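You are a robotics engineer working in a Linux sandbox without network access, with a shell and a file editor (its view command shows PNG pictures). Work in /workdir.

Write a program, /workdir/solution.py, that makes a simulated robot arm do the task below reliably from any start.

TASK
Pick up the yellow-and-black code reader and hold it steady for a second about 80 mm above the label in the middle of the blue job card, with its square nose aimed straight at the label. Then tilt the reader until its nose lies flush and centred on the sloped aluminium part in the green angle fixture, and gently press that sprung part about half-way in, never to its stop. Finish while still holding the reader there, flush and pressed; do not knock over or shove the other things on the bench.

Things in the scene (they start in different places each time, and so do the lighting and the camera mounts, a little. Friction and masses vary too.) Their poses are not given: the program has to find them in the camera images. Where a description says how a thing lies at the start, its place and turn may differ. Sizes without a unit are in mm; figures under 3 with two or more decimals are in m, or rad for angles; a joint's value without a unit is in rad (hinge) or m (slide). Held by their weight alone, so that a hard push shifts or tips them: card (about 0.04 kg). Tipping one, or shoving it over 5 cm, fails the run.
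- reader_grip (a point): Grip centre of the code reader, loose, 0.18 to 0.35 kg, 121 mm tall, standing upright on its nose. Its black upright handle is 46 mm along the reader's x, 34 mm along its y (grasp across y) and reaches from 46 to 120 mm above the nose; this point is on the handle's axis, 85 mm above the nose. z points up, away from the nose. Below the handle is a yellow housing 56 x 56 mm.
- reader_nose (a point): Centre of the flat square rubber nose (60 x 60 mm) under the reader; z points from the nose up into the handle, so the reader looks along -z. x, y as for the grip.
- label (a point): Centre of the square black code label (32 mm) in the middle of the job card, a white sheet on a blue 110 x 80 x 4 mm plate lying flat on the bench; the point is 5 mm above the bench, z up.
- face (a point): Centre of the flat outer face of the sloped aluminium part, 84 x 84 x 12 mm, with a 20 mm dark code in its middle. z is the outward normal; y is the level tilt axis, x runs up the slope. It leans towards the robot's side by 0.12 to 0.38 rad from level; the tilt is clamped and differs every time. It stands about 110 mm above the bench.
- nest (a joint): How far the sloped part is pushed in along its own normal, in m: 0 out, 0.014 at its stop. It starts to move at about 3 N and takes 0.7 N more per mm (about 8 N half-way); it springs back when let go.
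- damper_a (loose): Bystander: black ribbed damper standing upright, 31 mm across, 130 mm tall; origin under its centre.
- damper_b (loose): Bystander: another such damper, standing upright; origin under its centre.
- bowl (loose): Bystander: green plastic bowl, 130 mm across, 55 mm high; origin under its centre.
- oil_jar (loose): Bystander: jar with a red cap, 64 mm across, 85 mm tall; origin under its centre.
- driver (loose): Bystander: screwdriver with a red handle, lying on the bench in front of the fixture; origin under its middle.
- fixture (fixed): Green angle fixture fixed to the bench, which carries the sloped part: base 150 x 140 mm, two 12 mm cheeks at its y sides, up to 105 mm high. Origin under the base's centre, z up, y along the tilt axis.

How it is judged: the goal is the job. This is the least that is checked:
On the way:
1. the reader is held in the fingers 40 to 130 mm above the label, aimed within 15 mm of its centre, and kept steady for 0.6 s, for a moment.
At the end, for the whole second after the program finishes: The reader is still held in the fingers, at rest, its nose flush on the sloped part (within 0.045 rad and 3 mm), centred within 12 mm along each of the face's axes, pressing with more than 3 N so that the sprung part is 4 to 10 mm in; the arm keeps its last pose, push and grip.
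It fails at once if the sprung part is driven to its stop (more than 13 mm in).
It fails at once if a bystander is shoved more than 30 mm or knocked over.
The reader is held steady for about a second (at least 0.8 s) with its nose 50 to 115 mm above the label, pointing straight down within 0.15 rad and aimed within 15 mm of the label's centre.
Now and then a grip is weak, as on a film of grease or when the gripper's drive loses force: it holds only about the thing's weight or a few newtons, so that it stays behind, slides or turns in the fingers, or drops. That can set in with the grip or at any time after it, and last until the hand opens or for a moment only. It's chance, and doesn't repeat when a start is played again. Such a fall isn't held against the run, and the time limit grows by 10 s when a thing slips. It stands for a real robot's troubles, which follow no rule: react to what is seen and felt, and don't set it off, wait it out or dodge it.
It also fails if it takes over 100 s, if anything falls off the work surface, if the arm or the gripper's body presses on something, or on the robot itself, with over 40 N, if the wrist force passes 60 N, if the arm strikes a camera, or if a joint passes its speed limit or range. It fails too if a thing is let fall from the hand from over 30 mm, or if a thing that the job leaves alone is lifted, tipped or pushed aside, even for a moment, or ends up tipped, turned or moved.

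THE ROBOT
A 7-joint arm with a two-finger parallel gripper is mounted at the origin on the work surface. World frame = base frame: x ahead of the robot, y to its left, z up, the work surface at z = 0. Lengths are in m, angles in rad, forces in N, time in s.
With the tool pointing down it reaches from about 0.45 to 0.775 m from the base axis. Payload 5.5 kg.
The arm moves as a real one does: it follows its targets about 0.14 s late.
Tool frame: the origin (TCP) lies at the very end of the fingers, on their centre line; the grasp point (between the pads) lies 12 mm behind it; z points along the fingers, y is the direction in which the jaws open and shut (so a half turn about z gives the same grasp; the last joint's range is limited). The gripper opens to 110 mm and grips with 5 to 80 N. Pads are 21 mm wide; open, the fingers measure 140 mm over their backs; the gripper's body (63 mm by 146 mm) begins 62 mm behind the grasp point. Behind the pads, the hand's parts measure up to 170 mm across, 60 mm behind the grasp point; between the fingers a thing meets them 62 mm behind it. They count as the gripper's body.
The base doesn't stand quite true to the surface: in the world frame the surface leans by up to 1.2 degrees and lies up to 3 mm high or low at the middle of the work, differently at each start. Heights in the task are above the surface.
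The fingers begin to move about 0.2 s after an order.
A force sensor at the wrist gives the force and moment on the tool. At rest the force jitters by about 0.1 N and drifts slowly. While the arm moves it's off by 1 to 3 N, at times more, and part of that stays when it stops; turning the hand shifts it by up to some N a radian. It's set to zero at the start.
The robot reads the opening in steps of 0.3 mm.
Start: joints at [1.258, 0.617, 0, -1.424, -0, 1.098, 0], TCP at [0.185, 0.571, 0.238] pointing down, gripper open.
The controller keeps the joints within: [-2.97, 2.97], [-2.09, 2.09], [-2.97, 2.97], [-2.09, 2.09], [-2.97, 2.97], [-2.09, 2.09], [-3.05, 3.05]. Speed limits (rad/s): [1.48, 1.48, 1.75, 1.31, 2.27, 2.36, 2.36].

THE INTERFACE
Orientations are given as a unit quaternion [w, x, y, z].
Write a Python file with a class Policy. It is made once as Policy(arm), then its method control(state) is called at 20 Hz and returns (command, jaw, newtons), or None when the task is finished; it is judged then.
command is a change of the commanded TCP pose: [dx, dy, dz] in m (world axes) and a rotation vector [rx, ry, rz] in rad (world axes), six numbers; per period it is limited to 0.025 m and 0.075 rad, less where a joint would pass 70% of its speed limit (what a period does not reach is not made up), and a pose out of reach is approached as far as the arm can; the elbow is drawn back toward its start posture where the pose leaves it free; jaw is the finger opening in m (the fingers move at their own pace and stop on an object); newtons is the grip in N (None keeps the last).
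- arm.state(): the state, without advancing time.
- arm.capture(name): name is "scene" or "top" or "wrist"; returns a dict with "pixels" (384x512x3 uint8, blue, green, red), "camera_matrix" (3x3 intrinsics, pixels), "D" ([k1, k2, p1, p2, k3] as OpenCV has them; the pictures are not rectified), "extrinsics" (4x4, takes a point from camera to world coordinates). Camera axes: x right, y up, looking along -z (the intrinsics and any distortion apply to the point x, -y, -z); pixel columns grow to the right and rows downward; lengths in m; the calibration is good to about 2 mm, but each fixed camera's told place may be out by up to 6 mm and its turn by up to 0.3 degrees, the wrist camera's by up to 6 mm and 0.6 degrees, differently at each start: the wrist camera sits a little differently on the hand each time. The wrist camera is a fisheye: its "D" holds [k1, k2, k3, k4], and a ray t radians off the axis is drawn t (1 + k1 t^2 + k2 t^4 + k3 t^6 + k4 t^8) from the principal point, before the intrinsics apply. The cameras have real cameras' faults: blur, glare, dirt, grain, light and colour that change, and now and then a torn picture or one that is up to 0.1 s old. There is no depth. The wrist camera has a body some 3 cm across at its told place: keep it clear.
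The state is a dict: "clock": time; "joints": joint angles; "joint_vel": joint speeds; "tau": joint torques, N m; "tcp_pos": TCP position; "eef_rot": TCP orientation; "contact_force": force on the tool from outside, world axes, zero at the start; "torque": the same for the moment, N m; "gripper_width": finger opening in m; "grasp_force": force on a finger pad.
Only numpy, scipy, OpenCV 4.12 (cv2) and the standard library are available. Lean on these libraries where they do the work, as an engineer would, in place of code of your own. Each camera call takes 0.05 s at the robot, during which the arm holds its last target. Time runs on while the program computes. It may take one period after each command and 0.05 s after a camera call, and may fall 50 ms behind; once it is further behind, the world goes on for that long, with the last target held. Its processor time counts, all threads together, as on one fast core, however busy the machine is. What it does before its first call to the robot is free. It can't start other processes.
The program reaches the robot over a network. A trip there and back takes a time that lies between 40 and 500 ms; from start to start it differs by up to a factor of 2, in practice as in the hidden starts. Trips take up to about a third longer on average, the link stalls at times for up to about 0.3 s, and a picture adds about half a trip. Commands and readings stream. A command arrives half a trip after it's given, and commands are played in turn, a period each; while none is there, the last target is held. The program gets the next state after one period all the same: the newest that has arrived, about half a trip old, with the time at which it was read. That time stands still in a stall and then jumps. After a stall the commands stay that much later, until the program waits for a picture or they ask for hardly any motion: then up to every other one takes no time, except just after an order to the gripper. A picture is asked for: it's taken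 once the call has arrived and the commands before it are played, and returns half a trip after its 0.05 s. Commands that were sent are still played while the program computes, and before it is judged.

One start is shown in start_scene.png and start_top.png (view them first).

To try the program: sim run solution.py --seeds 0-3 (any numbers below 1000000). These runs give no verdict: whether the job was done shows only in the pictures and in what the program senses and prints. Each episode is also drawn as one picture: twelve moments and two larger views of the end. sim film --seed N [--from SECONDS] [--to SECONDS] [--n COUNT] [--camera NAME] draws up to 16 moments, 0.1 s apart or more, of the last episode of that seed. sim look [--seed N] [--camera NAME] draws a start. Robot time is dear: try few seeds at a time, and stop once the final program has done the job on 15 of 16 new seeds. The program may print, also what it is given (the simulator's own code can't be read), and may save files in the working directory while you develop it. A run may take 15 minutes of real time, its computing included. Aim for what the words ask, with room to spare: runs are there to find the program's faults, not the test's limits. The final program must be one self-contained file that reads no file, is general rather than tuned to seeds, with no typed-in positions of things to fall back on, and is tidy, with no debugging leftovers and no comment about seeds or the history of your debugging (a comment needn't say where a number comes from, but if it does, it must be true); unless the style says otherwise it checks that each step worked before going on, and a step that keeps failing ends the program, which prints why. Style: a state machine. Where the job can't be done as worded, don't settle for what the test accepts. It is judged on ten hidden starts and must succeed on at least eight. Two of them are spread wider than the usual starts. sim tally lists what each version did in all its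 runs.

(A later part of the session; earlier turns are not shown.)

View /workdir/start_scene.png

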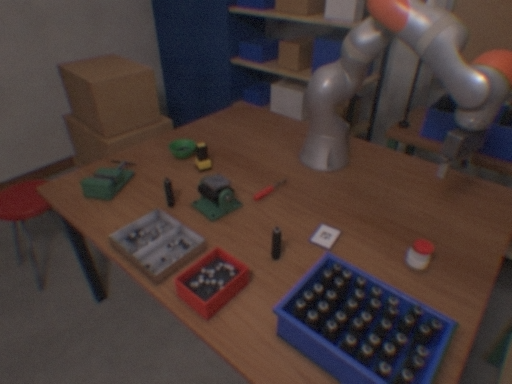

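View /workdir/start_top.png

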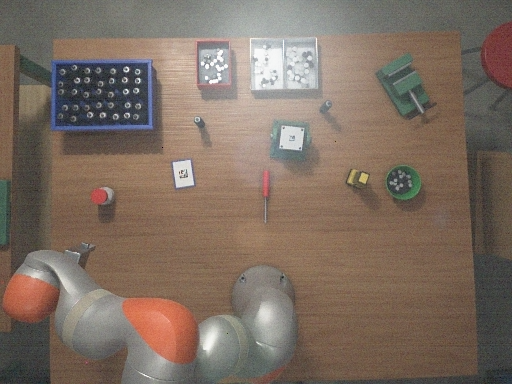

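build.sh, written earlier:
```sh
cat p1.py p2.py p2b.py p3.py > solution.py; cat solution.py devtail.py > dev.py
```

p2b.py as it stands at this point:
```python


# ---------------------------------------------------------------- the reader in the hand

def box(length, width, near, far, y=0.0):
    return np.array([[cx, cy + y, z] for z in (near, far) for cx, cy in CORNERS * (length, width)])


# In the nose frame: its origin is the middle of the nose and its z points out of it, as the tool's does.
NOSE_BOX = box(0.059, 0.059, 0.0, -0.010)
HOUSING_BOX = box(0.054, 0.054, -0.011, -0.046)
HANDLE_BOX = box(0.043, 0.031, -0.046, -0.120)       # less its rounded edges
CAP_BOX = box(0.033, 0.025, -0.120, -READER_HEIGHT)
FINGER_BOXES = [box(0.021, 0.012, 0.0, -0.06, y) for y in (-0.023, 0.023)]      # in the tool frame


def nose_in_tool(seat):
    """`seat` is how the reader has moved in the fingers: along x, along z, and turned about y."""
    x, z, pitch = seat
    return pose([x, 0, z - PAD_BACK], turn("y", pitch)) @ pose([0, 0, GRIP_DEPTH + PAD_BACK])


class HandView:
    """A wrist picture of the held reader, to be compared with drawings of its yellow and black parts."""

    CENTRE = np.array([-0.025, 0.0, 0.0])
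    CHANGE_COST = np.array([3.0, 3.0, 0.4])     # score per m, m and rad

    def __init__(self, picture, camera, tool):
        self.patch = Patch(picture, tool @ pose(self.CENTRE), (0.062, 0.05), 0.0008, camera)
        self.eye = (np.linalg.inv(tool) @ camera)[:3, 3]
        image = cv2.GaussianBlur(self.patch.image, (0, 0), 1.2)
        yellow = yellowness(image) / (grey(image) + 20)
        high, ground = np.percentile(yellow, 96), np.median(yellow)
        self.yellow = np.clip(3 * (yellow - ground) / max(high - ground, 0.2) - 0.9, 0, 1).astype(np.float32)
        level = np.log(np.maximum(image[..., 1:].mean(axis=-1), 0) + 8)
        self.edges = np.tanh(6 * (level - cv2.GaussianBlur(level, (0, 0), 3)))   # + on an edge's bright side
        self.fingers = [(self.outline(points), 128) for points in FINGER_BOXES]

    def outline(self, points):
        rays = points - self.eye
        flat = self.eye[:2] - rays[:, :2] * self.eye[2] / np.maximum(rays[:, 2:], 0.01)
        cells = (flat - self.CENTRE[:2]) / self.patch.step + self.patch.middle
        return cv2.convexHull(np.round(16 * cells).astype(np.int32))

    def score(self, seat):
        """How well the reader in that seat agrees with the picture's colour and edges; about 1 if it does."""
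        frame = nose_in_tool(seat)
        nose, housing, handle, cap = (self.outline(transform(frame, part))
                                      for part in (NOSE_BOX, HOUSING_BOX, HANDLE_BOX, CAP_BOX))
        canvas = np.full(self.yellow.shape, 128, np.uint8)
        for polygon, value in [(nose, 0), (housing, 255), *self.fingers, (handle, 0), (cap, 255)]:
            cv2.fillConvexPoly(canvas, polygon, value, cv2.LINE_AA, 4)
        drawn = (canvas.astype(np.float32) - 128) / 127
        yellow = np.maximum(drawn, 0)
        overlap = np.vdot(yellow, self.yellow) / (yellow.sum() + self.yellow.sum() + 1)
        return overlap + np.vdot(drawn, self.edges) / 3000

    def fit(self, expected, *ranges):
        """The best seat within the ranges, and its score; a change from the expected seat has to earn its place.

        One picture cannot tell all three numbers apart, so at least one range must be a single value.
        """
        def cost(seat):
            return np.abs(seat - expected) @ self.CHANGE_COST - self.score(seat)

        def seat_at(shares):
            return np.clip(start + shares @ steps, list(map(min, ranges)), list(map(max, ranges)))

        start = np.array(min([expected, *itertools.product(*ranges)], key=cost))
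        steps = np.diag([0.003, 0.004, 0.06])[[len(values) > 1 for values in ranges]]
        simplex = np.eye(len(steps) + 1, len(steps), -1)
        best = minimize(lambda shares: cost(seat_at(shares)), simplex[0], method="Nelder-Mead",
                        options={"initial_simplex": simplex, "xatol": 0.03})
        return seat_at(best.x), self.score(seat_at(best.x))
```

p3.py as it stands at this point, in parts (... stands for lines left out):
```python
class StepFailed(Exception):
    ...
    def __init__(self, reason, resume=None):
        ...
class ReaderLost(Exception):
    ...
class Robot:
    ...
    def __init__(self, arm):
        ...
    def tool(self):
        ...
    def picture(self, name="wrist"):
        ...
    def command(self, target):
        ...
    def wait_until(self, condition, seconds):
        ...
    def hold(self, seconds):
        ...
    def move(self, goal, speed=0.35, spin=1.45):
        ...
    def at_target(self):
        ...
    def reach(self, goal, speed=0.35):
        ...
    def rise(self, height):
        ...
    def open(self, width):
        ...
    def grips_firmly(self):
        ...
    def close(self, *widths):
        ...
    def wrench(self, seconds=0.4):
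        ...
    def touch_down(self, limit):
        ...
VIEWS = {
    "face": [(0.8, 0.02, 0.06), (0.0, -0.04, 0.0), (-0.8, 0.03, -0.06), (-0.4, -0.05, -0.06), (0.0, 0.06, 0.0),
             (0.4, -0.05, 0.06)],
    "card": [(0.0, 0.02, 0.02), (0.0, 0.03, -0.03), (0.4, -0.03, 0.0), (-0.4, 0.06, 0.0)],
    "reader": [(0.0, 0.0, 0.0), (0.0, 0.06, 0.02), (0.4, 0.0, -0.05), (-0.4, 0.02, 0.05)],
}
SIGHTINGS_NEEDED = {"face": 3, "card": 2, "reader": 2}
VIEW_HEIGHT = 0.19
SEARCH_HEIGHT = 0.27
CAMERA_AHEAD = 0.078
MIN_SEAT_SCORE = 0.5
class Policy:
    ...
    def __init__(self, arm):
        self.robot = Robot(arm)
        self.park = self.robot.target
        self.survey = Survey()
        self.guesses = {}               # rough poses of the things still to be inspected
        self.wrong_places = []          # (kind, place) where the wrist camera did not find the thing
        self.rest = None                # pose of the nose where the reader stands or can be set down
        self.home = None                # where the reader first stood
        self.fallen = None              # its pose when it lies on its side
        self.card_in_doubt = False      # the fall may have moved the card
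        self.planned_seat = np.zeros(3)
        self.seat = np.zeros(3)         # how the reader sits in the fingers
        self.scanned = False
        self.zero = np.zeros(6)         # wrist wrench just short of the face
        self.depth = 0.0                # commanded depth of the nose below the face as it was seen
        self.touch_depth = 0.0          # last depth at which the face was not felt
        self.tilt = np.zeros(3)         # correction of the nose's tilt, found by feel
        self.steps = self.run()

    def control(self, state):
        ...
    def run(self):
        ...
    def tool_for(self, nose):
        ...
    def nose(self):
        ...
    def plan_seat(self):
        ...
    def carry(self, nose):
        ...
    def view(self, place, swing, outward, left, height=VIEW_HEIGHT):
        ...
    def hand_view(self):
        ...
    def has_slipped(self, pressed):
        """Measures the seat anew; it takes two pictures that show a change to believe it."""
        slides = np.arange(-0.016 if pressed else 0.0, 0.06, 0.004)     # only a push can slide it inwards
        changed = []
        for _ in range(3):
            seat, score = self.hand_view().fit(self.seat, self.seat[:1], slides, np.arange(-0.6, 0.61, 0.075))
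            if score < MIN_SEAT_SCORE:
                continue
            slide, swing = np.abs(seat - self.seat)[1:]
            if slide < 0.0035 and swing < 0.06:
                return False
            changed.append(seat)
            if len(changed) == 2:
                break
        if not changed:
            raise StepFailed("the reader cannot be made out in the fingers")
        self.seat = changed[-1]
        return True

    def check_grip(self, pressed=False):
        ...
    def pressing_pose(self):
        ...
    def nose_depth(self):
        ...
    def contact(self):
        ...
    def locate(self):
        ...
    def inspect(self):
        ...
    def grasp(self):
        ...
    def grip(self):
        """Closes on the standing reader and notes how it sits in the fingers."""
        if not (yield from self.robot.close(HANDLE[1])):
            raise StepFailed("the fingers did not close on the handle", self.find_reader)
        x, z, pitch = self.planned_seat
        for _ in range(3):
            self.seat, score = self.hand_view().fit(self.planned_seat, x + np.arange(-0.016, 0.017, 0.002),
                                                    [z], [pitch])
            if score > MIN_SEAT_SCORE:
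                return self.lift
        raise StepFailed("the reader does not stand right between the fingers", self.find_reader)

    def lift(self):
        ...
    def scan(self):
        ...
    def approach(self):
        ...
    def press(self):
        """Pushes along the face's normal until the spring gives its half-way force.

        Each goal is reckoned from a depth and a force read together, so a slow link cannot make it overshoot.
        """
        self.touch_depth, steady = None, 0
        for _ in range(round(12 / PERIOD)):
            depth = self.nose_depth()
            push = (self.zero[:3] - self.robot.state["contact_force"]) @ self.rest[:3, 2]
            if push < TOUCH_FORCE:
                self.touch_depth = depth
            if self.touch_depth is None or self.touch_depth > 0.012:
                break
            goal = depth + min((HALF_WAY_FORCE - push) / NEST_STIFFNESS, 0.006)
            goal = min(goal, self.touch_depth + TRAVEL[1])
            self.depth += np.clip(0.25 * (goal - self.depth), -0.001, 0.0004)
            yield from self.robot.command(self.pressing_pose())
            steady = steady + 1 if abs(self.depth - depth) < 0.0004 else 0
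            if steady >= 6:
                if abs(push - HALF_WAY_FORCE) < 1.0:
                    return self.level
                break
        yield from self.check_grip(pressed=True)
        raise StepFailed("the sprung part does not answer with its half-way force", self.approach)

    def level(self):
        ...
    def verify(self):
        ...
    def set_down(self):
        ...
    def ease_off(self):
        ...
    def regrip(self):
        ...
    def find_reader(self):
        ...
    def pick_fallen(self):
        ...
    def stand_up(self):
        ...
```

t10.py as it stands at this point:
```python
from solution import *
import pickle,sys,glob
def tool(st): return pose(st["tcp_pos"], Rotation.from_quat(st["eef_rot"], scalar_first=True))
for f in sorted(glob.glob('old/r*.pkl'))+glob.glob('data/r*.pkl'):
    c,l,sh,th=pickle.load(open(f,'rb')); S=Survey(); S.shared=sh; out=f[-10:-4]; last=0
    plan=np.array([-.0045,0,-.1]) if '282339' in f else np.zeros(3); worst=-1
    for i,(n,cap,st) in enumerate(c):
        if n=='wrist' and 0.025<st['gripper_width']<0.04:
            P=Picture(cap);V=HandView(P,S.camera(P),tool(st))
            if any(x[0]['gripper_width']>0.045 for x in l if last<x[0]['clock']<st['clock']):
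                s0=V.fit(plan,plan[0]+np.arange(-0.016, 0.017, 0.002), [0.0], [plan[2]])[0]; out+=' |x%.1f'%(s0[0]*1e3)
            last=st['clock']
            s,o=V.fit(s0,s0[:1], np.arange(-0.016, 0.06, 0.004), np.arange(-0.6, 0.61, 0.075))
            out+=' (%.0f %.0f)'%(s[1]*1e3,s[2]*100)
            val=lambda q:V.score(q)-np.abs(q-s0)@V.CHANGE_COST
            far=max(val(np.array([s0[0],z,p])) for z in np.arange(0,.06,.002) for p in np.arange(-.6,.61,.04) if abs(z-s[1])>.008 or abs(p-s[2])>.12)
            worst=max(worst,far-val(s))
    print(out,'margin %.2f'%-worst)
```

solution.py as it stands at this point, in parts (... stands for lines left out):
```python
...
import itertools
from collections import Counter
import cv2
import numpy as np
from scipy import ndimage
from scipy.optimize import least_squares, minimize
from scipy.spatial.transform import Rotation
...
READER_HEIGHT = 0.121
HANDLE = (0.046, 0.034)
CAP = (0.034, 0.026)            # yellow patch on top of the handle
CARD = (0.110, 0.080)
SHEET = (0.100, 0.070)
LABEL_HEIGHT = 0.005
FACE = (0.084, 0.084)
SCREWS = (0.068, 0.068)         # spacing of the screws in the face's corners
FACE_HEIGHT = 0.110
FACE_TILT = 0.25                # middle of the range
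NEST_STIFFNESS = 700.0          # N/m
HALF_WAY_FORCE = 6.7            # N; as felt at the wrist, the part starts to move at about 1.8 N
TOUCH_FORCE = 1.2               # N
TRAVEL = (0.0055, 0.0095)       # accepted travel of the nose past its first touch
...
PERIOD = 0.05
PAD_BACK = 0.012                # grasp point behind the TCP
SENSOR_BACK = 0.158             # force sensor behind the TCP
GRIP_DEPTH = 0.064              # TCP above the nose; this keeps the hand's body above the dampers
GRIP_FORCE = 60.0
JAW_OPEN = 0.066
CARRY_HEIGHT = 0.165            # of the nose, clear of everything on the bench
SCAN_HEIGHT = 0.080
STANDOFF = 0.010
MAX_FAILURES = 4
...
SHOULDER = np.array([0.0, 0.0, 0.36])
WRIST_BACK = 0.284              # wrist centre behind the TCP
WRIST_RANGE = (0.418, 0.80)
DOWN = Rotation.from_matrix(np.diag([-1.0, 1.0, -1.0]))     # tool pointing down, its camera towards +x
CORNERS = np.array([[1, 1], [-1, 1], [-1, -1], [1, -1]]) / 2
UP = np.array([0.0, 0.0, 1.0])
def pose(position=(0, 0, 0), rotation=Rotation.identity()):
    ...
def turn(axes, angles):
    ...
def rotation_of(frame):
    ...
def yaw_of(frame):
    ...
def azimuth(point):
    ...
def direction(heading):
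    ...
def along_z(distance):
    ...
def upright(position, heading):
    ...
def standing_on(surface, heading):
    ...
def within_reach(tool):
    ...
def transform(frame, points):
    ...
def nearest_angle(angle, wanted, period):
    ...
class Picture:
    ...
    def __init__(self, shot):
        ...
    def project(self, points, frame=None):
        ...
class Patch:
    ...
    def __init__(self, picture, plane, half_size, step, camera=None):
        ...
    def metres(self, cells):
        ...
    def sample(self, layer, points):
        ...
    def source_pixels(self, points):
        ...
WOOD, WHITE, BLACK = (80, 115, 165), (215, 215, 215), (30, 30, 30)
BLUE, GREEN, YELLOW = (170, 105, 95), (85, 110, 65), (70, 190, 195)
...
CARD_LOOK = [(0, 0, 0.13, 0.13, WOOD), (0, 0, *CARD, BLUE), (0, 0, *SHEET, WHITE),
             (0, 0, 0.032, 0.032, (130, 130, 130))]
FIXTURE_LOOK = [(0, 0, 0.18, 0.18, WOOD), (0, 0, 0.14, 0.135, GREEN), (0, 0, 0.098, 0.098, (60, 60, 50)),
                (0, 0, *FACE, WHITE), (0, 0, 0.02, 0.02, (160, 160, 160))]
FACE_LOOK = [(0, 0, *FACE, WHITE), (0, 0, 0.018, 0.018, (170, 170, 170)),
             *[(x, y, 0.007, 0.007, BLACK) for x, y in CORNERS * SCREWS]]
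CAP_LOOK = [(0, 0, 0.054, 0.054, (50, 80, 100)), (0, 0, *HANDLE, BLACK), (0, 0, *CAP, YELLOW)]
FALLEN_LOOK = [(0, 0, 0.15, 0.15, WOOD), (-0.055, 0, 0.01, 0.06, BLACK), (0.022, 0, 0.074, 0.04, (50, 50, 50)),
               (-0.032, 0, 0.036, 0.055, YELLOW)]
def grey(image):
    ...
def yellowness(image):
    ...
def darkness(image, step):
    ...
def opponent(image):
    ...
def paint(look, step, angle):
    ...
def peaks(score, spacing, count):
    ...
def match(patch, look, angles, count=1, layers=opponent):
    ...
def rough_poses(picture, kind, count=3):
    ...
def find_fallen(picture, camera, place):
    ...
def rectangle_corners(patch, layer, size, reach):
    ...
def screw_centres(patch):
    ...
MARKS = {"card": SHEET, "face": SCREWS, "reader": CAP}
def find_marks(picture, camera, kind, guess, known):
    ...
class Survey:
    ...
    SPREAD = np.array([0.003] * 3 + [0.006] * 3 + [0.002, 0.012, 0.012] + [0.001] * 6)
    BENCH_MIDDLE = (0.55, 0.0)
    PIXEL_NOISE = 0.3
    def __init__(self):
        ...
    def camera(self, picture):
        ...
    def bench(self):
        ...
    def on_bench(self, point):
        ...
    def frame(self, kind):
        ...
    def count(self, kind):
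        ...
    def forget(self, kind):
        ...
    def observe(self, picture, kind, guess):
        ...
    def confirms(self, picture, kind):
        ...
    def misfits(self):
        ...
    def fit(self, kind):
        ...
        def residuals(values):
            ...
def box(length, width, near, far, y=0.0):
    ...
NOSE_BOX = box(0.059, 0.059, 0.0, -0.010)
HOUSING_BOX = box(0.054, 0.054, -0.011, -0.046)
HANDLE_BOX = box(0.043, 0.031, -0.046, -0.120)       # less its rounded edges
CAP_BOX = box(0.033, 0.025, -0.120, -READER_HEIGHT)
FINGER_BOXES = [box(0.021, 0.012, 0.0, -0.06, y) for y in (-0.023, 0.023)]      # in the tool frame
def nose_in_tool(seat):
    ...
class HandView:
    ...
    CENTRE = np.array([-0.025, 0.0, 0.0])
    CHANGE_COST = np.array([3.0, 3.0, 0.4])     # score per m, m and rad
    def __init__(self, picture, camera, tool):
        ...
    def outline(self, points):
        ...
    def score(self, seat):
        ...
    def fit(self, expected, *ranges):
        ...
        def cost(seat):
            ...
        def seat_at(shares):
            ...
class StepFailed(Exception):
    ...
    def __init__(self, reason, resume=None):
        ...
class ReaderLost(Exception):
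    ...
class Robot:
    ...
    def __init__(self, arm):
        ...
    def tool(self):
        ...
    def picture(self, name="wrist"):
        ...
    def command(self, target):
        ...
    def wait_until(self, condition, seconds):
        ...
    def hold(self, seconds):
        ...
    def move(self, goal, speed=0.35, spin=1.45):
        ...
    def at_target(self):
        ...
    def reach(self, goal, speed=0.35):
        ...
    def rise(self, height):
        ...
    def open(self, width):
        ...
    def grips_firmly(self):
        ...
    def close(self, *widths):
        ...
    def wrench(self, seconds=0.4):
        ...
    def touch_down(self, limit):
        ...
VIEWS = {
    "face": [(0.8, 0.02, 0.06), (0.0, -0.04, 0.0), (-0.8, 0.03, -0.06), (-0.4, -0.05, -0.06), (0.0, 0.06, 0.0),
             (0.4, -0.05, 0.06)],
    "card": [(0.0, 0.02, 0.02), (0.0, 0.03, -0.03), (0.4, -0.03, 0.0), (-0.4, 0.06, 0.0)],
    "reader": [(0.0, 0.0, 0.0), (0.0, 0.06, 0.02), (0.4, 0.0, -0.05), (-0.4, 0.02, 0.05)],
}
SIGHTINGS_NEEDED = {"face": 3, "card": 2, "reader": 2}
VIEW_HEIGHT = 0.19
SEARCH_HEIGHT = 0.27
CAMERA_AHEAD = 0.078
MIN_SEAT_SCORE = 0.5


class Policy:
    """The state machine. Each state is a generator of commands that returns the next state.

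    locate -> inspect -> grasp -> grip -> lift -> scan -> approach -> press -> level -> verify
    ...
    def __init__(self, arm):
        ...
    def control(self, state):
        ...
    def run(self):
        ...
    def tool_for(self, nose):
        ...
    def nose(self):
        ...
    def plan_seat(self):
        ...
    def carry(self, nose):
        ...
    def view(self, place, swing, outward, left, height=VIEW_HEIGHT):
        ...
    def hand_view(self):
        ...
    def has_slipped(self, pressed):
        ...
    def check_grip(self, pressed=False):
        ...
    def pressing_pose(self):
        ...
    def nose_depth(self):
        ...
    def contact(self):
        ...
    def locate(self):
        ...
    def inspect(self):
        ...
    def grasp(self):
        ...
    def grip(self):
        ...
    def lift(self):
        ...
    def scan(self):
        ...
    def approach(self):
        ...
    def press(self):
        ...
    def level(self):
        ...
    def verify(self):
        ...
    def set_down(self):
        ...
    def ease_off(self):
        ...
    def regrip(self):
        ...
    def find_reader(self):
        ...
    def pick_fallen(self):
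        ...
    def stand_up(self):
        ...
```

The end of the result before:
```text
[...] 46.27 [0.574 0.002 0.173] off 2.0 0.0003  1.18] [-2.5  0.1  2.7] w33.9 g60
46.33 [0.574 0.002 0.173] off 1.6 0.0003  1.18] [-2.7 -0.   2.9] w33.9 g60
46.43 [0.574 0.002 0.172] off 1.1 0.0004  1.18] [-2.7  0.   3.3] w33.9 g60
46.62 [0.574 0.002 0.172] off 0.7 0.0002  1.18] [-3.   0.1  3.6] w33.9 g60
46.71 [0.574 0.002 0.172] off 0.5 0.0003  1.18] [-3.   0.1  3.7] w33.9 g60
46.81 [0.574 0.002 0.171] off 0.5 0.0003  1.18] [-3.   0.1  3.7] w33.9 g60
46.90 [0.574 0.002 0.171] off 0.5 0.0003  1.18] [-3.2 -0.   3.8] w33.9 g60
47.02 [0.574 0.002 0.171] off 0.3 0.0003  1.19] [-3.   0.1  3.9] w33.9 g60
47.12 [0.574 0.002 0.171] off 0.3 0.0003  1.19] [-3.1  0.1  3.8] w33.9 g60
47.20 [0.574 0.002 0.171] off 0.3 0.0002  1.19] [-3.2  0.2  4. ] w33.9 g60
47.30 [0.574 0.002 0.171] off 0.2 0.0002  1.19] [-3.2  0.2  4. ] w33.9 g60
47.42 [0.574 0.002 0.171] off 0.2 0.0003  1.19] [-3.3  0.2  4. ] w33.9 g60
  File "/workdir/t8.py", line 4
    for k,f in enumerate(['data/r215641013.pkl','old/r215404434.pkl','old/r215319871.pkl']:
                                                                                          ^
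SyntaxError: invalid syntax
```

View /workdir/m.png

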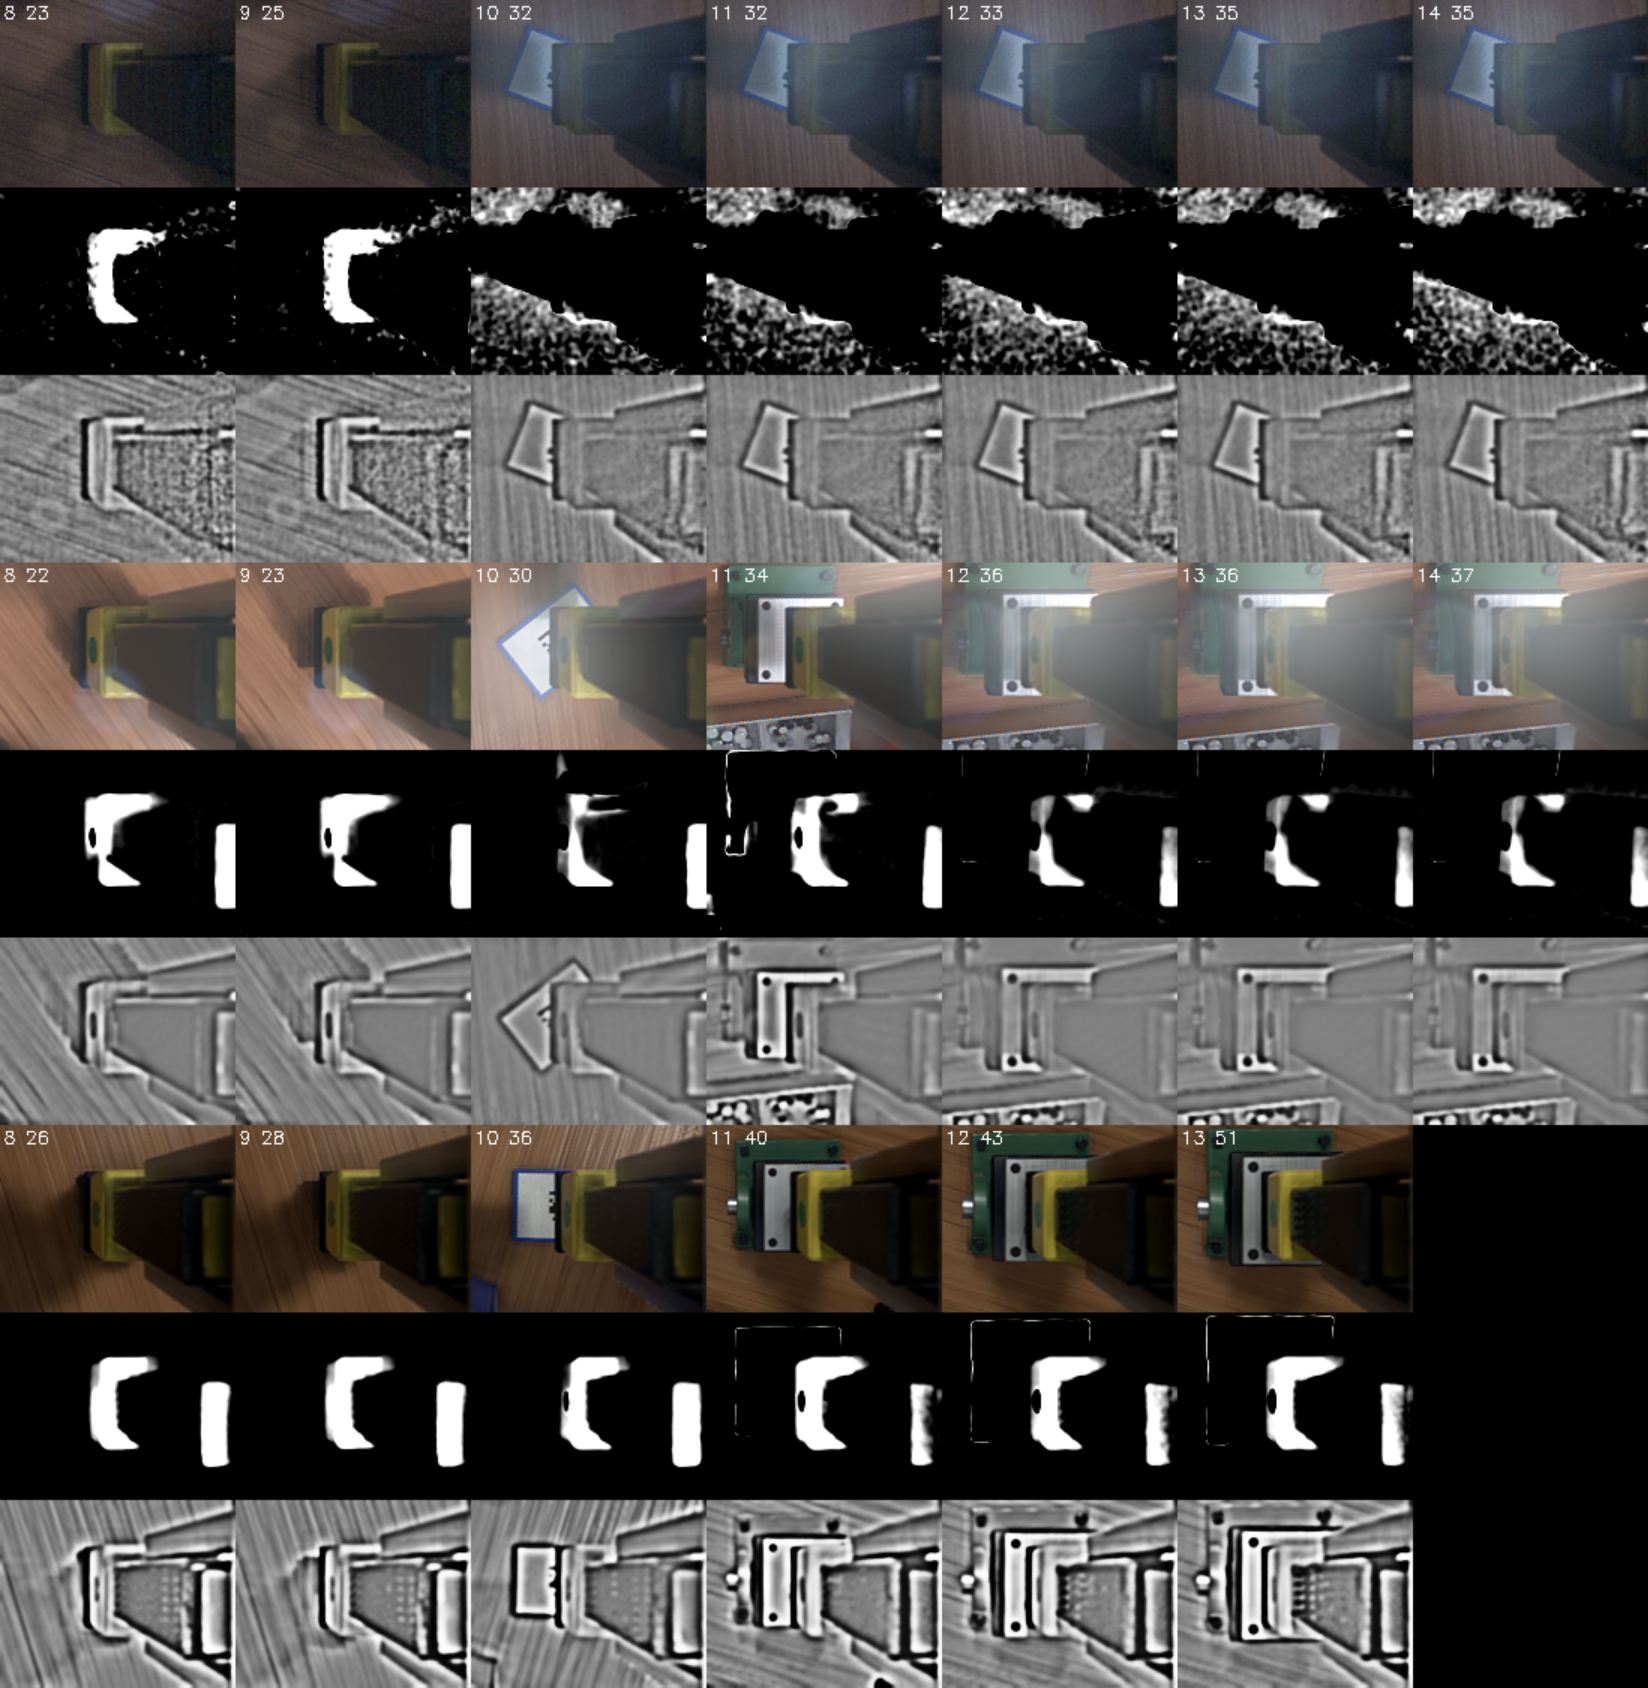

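```bash
cd /workdir; cp p2b.py p2b.bak; python3 - <<'E'
s=open('p2b.py').read()
s=s.replace('''        yellow = yellowness(image)''','''        glare = cv2.blur(cv2.erode(image, np.ones((31, 31))), (31, 31))     # what shows even on the black parts
        image -= 0.85 * glare
        yellow = yellowness(image)''')
open('p2b.py','w').write(s)
s=open('p3.py').read()
s=s.replace('''        if not changed:
            raise StepFailed("the reader cannot be made out in the fingers")
        self.seat = changed[-1]
        return True
''','''            if len(changed) == 2:
                self.seat = seat
                return True
        print("The wrist pictures do not show the reader well; going by the feel of the grip.")
        return False
''').replace('''            if len(changed) == 2:
                break
''','')
s=s.replace("        changed = []\n","        changes = 0\n").replace("            changed.append(seat)\n","            changes += 1\n").replace("len(changed) == 2","changes == 2")
a=s.index("        for _ in range(3):\n            self.seat, score");b=s.index("    def lift(")
s=s[:a]+'''        seat, score = self.hand_view().fit(self.planned_seat, x + np.arange(-0.016, 0.017, 0.002), [z], [pitch])
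        self.seat = seat if score > MIN_SEAT_SCORE else self.planned_seat
        return self.lift

'''+s[b:]
s=s.replace('''        self.touch_depth, steady = None, 0
''','''        self.touch_depth, touching, steady = None, True, 0
''').replace('''                self.touch_depth = depth
''','''                self.touch_depth = depth
            elif not touching:          # the touch itself may have been missed in a stall of the link
                self.touch_depth = max(self.touch_depth, depth - (push - TOUCH_FORCE) / NEST_STIFFNESS)
            touching = push >= TOUCH_FORCE
''').replace("# last depth at which the face was not felt","# depth at which the nose met the face")
open('p3.py','w').write(s)
E
sh build.sh; sed -i "s/out+=' (%.0f %.0f)'%(s\[1\]\*1e3,s\[2\]\*100)/out+=' (%.0f %.0f o%.0f)'%(s[1]*1e3,s[2]*100,o*100)/" t10.py; python3 t10.py | cut -c1-260 ; python3 t10.py | awk '{print $1,$NF}' | sort -k2 | head -6
```

```text
770119 |x0.5 (-0 0 o119) (-0 0 o118) (-0 1 o112) (-0 1 o109) (-0 0 o110) margin 0.22
771278 |x0.0 (0 0 o106) (0 0 o105) (0 1 o95) (0 1 o92) (1 0 o93) margin 0.33
067969 |x-0.4 (0 0 o114) (-0 0 o114) (-0 1 o116) (-0 0 o94) (0 0 o96) (-2 1 o96) (-2 1 o95) |x-4.2 (-1 2 o98) (-2 3 o97) (-2 3 o98) (-1 2 o98) margin 0.21
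071673 |x0.6 (0 0 o91) (0 0 o90) (-0 1 o85) (0 1 o84) (1 1 o81) (1 1 o81) |x-8.0 (0 1 o82) (0 1 o82) (1 1 o82) (1 1 o81) margin 0.17
071903 |x0.4 (-0 2 o83) (-0 2 o85) (-1 2 o87) (-0 2 o93) margin 0.25
077493 |x-0.1 (0 1 o90) (14 1 o118) (14 1 o118) |x0.1 (0 0 o89) (0 0 o90) (0 1 o90) (14 1 o117) (14 1 o118) |x0.0 (1 0 o89) (0 1 o90) (0 1 o90) (0 1 o90) (-0 2 o99) (-0 1 o90) (-0 0 o88) (-0 1 o87) margin 0.19
281402 |x0.4 (-0 0 o89) (-0 0 o89) (-1 1 o85) (-0 1 o84) (0 1 o80) (0 1 o79) margin 0.24
282339 |x-3.8 (-0 -9 o79) (-0 -8 o77) (-1 -7 o73) (-0 -8 o91) (-0 -8 o89) (-0 -8 o85) margin 0.15
284755 |x-0.1 (0 1 o89) (0 1 o90) (-0 2 o97) (-1 1 o90) (-0 1 o88) (-0 1 o87) (-0 1 o88) (-0 1 o87) margin 0.21
328952 |x0.4 (0 0 o107) (0 0 o106) (0 1 o105) (-0 1 o93) (-0 1 o90) (-0 0 o90) margin 0.21
329857 |x0.3 (-0 1 o98) (-1 1 o97) (-1 2 o99) (-1 2 o91) (-0 1 o90) (-0 1 o90) margin 0.26
330636 |x0.1 (-0 1 o113) (-0 1 o113) (-0 1 o109) (-0 1 o106) (-0 1 o106) (-0 1 o107) margin 0.28
331211 |x0.5 (-0 0 o97) (-0 -0 o97) (-0 1 o88) (0 1 o102) (0 0 o103) (0 1 o103) margin 0.15
361959 |x0.6 (0 0 o102) (6 0 o107) (6 0 o107) |x0.2 (0 0 o102) (0 0 o101) (1 1 o113) (1 1 o106) (1 0 o103) (1 0 o103) margin 0.24
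377143 |x-0.1 (-0 1 o103) (14 1 o113) (14 1 o112) |x-0.1 (-0 1 o103) (14 1 o113) (14 1 o113) |x-0.1 (-0 1 o103) (-0 1 o102) (-1 2 o116) (-0 2 o106) (-0 2 o107) (-0 1 o107) margin 0.22
461753 |x-0.2 (0 1 o96) (-0 1 o95) margin 0.24
524136 |x-0.1 (0 0 o107) (0 0 o106) margin 0.36
564196 |x0.0 (-0 1 o113) (-0 1 o113) (-1 2 o108) (-0 2 o107) (13 0 o104) (13 0 o105) |x-1.0 (0 2 o109) (0 2 o107) |x0.6 (-0 1 o106) (-0 1 o108) (-0 1 o108) (-0 1 o109) margin 0.28
741595 |x0.3 (-1 1 o98) (-1 1 o97) |x0.6 (-0 0 o99) (15 1 o113) (15 1 o113) |x0.6 (0 0 o100) (-0 1 o98) (-1 1 o100) (-0 1 o93) (-0 1 o92) (0 1 o92) margin 0.26
786954 |x0.6 (0 0 o106) (-0 0 o105) |x0.4 (-0 1 o96) (-0 1 o95) (-0 2 o104) (-0 2 o94) (-0 2 o92) (-0 1 o92) margin 0.18
866696 |x0.4 (0 0 o100) (0 -0 o100) (29 31 o105) (30 29 o103) |x-5.3 (0 0 o109) (-0 1 o109) (-0 1 o112) (-1 1 o100) (-1 0 o102) (-1 1 o102) margin 0.26
893537 |x0.3 (-1 3 o115) (-2 3 o114) (-1 3 o116) margin 0.27
134064 |x0.3 (1 -1 o112) (1 -1 o111) (0 -0 o99) (-0 -0 o87) (0 -1 o86) (0 -0 o86) margin 0.29
283629 |x0.3 (1 -1 o112) (1 -1 o110) (0 -1 o99) (-0 -0 o88) (0 -1 o86) (-0 -0 o88) (-0 0 o88) (-0 -0 o88) margin 0.28
319871 |x0.3 (0 -1 o112) (1 -1 o110) (-0 -0 o99) (-0 -0 o88) (0 -0 o86) (0 -1 o85) margin 0.28
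360212 |x0.3 (0 -1 o112) (1 -1 o110) (0 -1 o100) (-0 -0 o89) (0 -1 o86) (-1 -0 o86) (-1 -0 o86) (-1 0 o86) margin 0.28
404434 |x0.3 (0 -1 o112) (1 -1 o110) (-0 -0 o99) (-0 -0 o89) (0 -1 o86) (-0 -0 o84) |x-1.9 (1 1 o84) (0 1 o84) (0 1 o84) (0 1 o84) margin 0.28
610670 |x0.4 (-0 1 o96) (-0 1 o95) (-1 1 o74) (-1 2 o76) (-1 1 o55) (-1 1 o56) (-1 1 o55) (-1 1 o56) (-1 1 o56) (-1 1 o56) margin 0.21
641013 |x-0.6 (-1 2 o104) (-1 2 o103) (-1 3 o97) (-2 2 o95) (-2 2 o97) (-2 2 o98) margin 0.35
585430 |x1.0 (0 -0 o70) (0 0 o71) (-1 -0 o49) (-1 -0 o48) (-1 -0 o45) (-1 -0 o49) (-1 -0 o47) (-0 -0 o49) margin 0.13
585430 0.13
282339 0.15
331211 0.15
071673 0.17
786954 0.18
077493 0.19
```

```bash
cd /workdir; sed -i 's/^MIN_SEAT_SCORE = 0.5/MIN_SEAT_SCORE = 0.4/' p3.py; sh build.sh; awk 'length>120{print FILENAME": "FNR}' solution.py; sed -n '/def has_slipped/,/def pressing_pose/p; /def grip(self)/,/def lift/p; /def press(self)/,/def level/p' solution.py; sim run solution.py --seeds 2004 | grep -v drawn; sim run solution.py --seeds 2008 | grep -v drawn
```

```text
    def has_slipped(self, pressed):
        """Measures the seat anew; it takes two pictures that show a change to believe it."""
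        slides = np.arange(-0.016 if pressed else 0.0, 0.06, 0.004)     # only a push can slide it inwards
        changes = 0
        for _ in range(3):
            seat, score = self.hand_view().fit(self.seat, self.seat[:1], slides, np.arange(-0.6, 0.61, 0.075))
            if score < MIN_SEAT_SCORE:
                continue
            slide, swing = np.abs(seat - self.seat)[1:]
            if slide < 0.0035 and swing < 0.06:
                return False
            changes += 1
            if changes == 2:
                self.seat = seat
                return True
        print("The wrist pictures do not show the reader well; going by the feel of the grip.")
        return False

    def check_grip(self, pressed=False):
        resume = self.ease_off if pressed else self.set_down
        if self.has_slipped(pressed):
            raise StepFailed("the reader has slipped in the fingers", resume)
        if not (self.robot.grips_firmly() or (yield from self.robot.wait_until(self.robot.grips_firmly, 0.2))):
            raise StepFailed("the grip has lost its force", resume)

    def pressing_pose(self):
    def grip(self):
        """Closes on the standing reader and notes how it sits in the fingers."""
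        if not (yield from self.robot.close(HANDLE[1])):
            raise StepFailed("the fingers did not close on the handle", self.find_reader)
        x, z, pitch = self.planned_seat
        seat, score = self.hand_view().fit(self.planned_seat, x + np.arange(-0.016, 0.017, 0.002), [z], [pitch])
        self.seat = seat if score > MIN_SEAT_SCORE else self.planned_seat
        return self.lift

    def lift(self):
    def press(self):
        """Pushes along the face's normal until the spring gives its half-way force.

        Each goal is reckoned from a depth and a force read together, so a slow link cannot make it overshoot.
        """
        self.touch_depth, touching, steady = None, True, 0
        for _ in range(round(12 / PERIOD)):
            depth = self.nose_depth()
            push = (self.zero[:3] - self.robot.state["contact_force"]) @ self.rest[:3, 2]
            if push < TOUCH_FORCE:
                self.touch_depth = depth
            elif not touching:          # the touch itself may have been missed in a stall of the link
                self.touch_depth = max(self.touch_depth, depth - (push - TOUCH_FORCE) / NEST_STIFFNESS)
            touching = push >= TOUCH_FORCE
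            if self.touch_depth is None or self.touch_depth > 0.012:
                break
            goal = depth + min((HALF_WAY_FORCE - push) / NEST_STIFFNESS, 0.006)
            goal = min(goal, self.touch_depth + TRAVEL[1])
            self.depth += np.clip(0.25 * (goal - self.depth), -0.001, 0.0004)
            yield from self.robot.command(self.pressing_pose())
            steady = steady + 1 if abs(self.depth - depth) < 0.0004 else 0
            if steady >= 6:
                if abs(push - HALF_WAY_FORCE) < 1.0:
                    return self.level
                break
        yield from self.check_grip(pressed=True)
        raise StepFailed("the sprung part does not answer with its half-way force", self.approach)

    def level(self):
seed 2004: ran (52.88 s, 0.51 s of it while the program computed)
  peaks (forces smoothed over 0.04 s; joint_speed as a share of its limit): {'wrist_N': 5.59, 'joint_speed': 0.52}
  printed:
    25.4 s, lift: the reader has slipped in the fingers
    Done: pressing with 6.7 N, 7.8 mm past the first touch.
1 run
seed 2008: ran (44.06 s, 0.5 s of it while the program computed)
  peaks (forces smoothed over 0.04 s; joint_speed as a share of its limit): {'wrist_N': 6.16, 'joint_speed': 0.52}
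  printed:
    Done: pressing with 6.6 N, 7.3 mm past the first touch.
1 run
```

```bash
cd /workdir; sim run solution.py --seeds 3000-3007 | grep -v -e drawn -e printed; sim run solution.py --seeds 3008-3015 | grep -v -e drawn -e printed; sim tally | tail -1; python3 -c "
import cv2,numpy as np,glob
I=[cv2.resize(cv2.imread(glob.glob(f'pics/film_*_{s}.png')[0])[675:,0:600][170:370,180:420],(400,333)) for s in range(3000,3016)]
cv2.imwrite('m.png',np.vstack([np.hstack(I[i:i+4]) for i in range(0,16,4)]))"
```

View /workdir/m.png

```text
seed 3000: ran (55.74 s, 0.66 s of it while the program computed)
  peaks (forces smoothed over 0.04 s; joint_speed as a share of its limit): {'wrist_N': 5.45, 'joint_speed': 0.52}
    Done: pressing with 6.5 N, 7.7 mm past the first touch.
seed 3001: ran (48.98 s, 0.51 s of it while the program computed)
  peaks (forces smoothed over 0.04 s; joint_speed as a share of its limit): {'wrist_N': 5.34, 'joint_speed': 0.53}
    Done: pressing with 6.6 N, 7.5 mm past the first touch.
seed 3002: ran (48.08 s, 0.45 s of it while the program computed)
  peaks (forces smoothed over 0.04 s; joint_speed as a share of its limit): {'wrist_N': 5.49, 'joint_speed': 0.51}
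    Done: pressing with 6.5 N, 7.3 mm past the first touch.
seed 3003: ran (54.01 s, 0.51 s of it while the program computed)
  peaks (forces smoothed over 0.04 s; joint_speed as a share of its limit): {'wrist_N': 5.08, 'joint_speed': 0.51}
    Done: pressing with 6.5 N, 7.3 mm past the first touch.
seed 3004: ran (54.18 s, 0.62 s of it while the program computed)
  peaks (forces smoothed over 0.04 s; joint_speed as a share of its limit): {'wrist_N': 5.38, 'joint_speed': 0.52}
    Done: pressing with 6.7 N, 7.8 mm past the first touch.
seed 3005: ran (49.61 s, 0.46 s of it while the program computed)
  peaks (forces smoothed over 0.04 s; joint_speed as a share of its limit): {'wrist_N': 5.25, 'joint_speed': 0.51}
    Done: pressing with 6.5 N, 7.4 mm past the first touch.
seed 3006: ran (62.15 s, 0.47 s of it while the program computed)
  peaks (forces smoothed over 0.04 s; joint_speed as a share of its limit): {'wrist_N': 4.74, 'joint_speed': 0.52}
    29.6 s, lift: the reader has slipped in the fingers
    Done: pressing with 6.8 N, 7.6 mm past the first touch.
seed 3007: ran (49.14 s, 0.68 s of it while the program computed)
  peaks (forces smoothed over 0.04 s; joint_speed as a share of its limit): {'wrist_N': 5.43, 'joint_speed': 0.53}
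    Done: pressing with 6.7 N, 7.4 mm past the first touch.
8 run
seed 3008: ran (45.29 s, 0.5 s of it while the program computed)
  peaks (forces smoothed over 0.04 s; joint_speed as a share of its limit): {'wrist_N': 4.84, 'joint_speed': 0.51}
    Done: pressing with 6.7 N, 7.3 mm past the first touch.
seed 3009: ran (46.64 s, 0.51 s of it while the program computed)
  peaks (forces smoothed over 0.04 s; joint_speed as a share of its limit): {'wrist_N': 5.61, 'joint_speed': 0.52}
    Done: pressing with 6.8 N, 7.7 mm past the first touch.
seed 3010: ran (52.58 s, 0.47 s of it while the program computed)
  peaks (forces smoothed over 0.04 s; joint_speed as a share of its limit): {'wrist_N': 5.4, 'joint_speed': 0.62}
    Done: pressing with 6.7 N, 7.1 mm past the first touch.
seed 3011: ran (53.48 s, 0.52 s of it while the program computed)
  peaks (forces smoothed over 0.04 s; joint_speed as a share of its limit): {'wrist_N': 5.24, 'joint_speed': 0.52}
    Done: pressing with 6.7 N, 7.6 mm past the first touch.
seed 3012: ran (50.64 s, 0.61 s of it while the program computed)
  peaks (forces smoothed over 0.04 s; joint_speed as a share of its limit): {'wrist_N': 5.03, 'joint_speed': 0.6}
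    Done: pressing with 6.6 N, 7.3 mm past the first touch.
seed 3013: ran (54.15 s, 0.45 s of it while the program computed)
  peaks (forces smoothed over 0.04 s; joint_speed as a share of its limit): {'wrist_N': 5.11, 'joint_speed': 0.53}
    Done: pressing with 6.5 N, 7.7 mm past the first touch.
seed 3014: ran (46.18 s, 0.53 s of it while the program computed)
  peaks (forces smoothed over 0.04 s; joint_speed as a share of its limit): {'wrist_N': 5.67, 'joint_speed': 0.53}
    Done: pressing with 6.6 N, 7.6 mm past the first touch.
seed 3015: ran (51.66 s, 0.43 s of it while the program computed)
  peaks (forces smoothed over 0.04 s; joint_speed as a share of its limit): {'wrist_N': 5.21, 'joint_speed': 0.57}
    Done: pressing with 6.7 N, 7.7 mm past the first touch.
8 run
version 21, solution.py as it stands: 18 runs, on seeds 2004,2008,3000-3015; peak wrist force 6 N, highest fall 0 mm, largest shift of a thing to be left alone 0 mm
```

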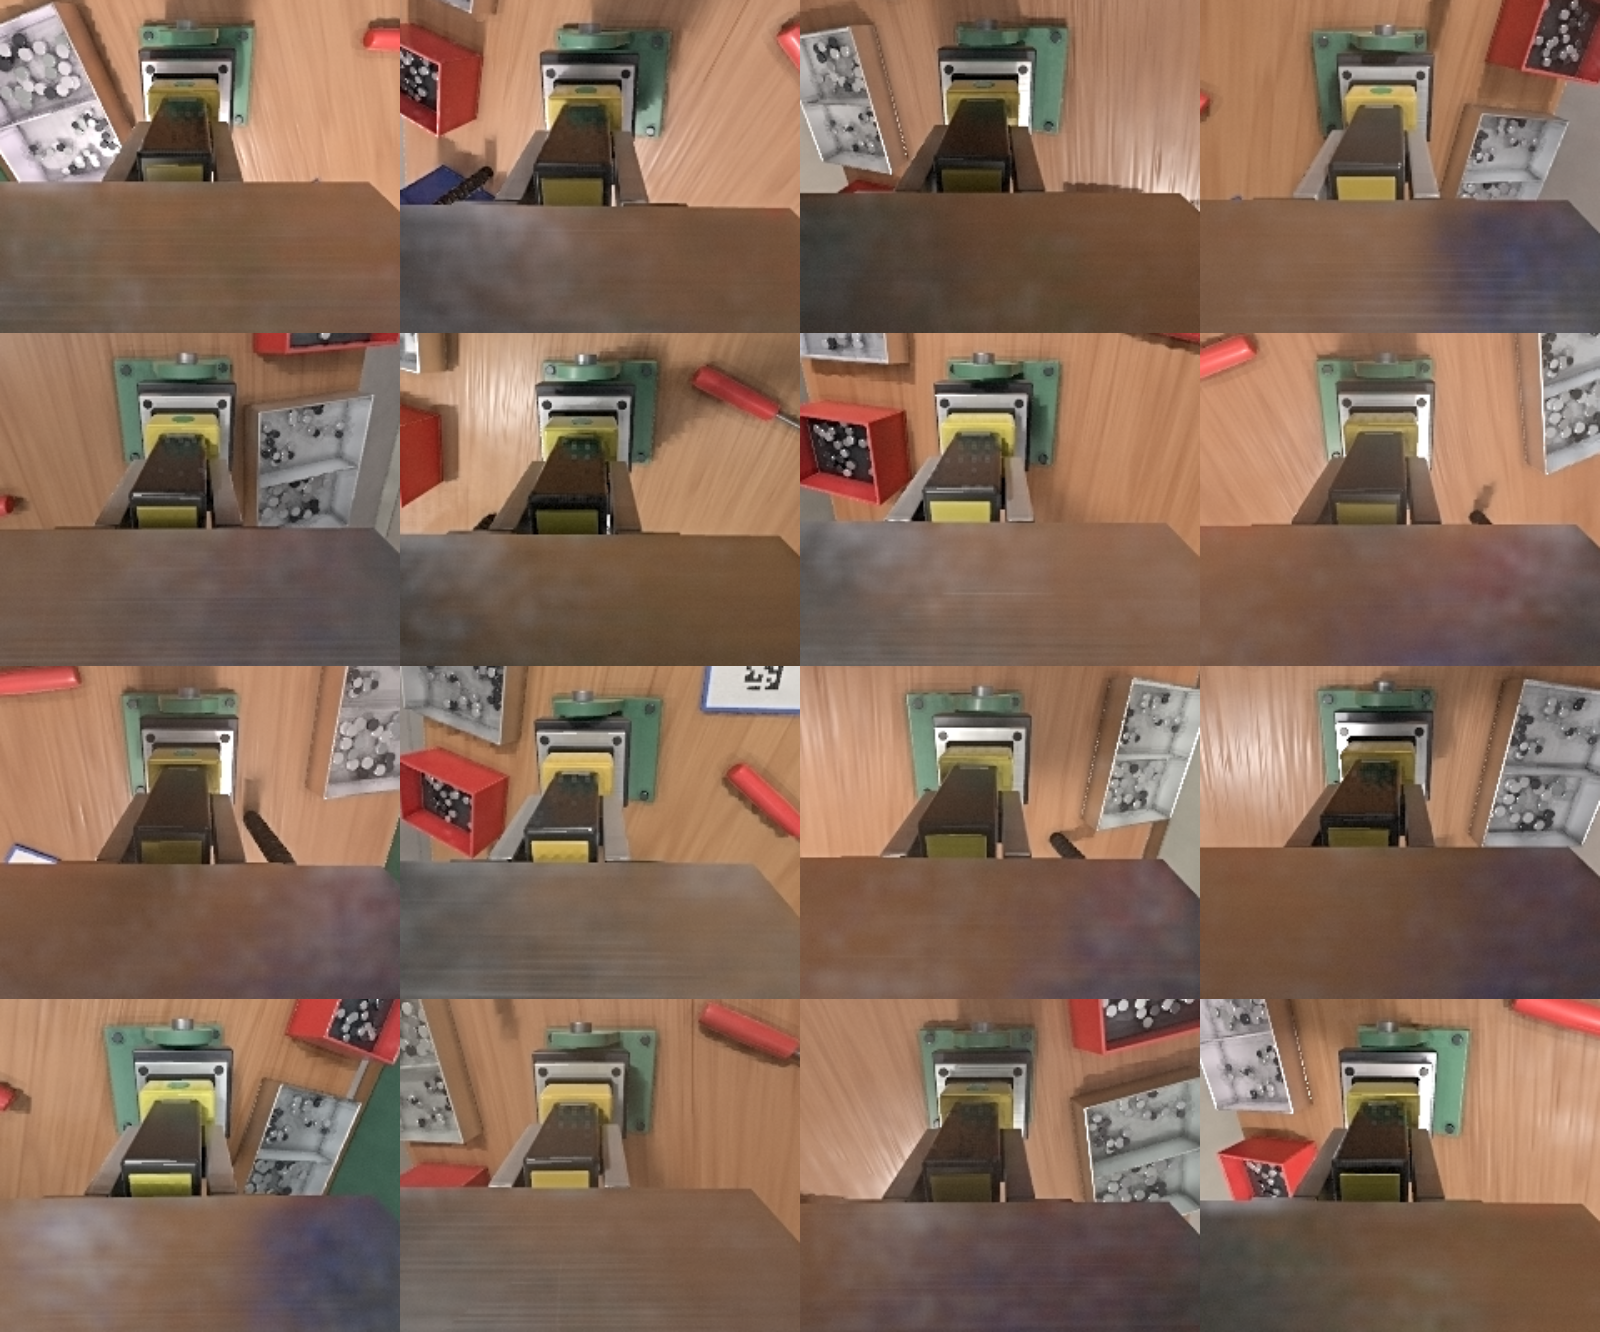

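```bash
cd /workdir; python3 - <<'E'
from solution import *
import pickle,glob
for f in glob.glob('data/r*.pkl')+sorted(glob.glob('old/r2143*.pkl')):
    c,l,sh,th=pickle.load(open(f,'rb')); S=Survey(); S.shared=sh; S.things=th
    goal=S.frame('card')[:3,3]+(SCAN_HEIGHT+GRIP_DEPTH)*UP
    t=[s['clock'] for s,_,_ in l if np.linalg.norm(s['tcp_pos']-goal)<0.002]
    print(round(t[-1]-t[0],1),end=' ')
E
echo; mkdir -p dev; mv p?.py p2b.* pp.py t*.py d?.py dev*.py drop.py loose.py skew.py sweep.py ex1.py lg.py show.py build.sh a.png m*.png old data tops dev/; rm -rf __pycache__; ls; grep -n -i -E "seed|debug|open\(['\"]|pickle" solution.py; sim tally | tail -1
```

```text
2.2 2.8 4.2 2.4 2.4 2.7 2.9 2.4 2.8 
dev
pics
solution.py
start_scene.png
start_top.png
version 21, solution.py as it stands: 18 runs, on seeds 2004,2008,3000-3015; peak wrist force 6 N, highest fall 0 mm, largest shift of a thing to be left alone 0 mm
mv: cannot stat 'pp.py': No such file or directory
```

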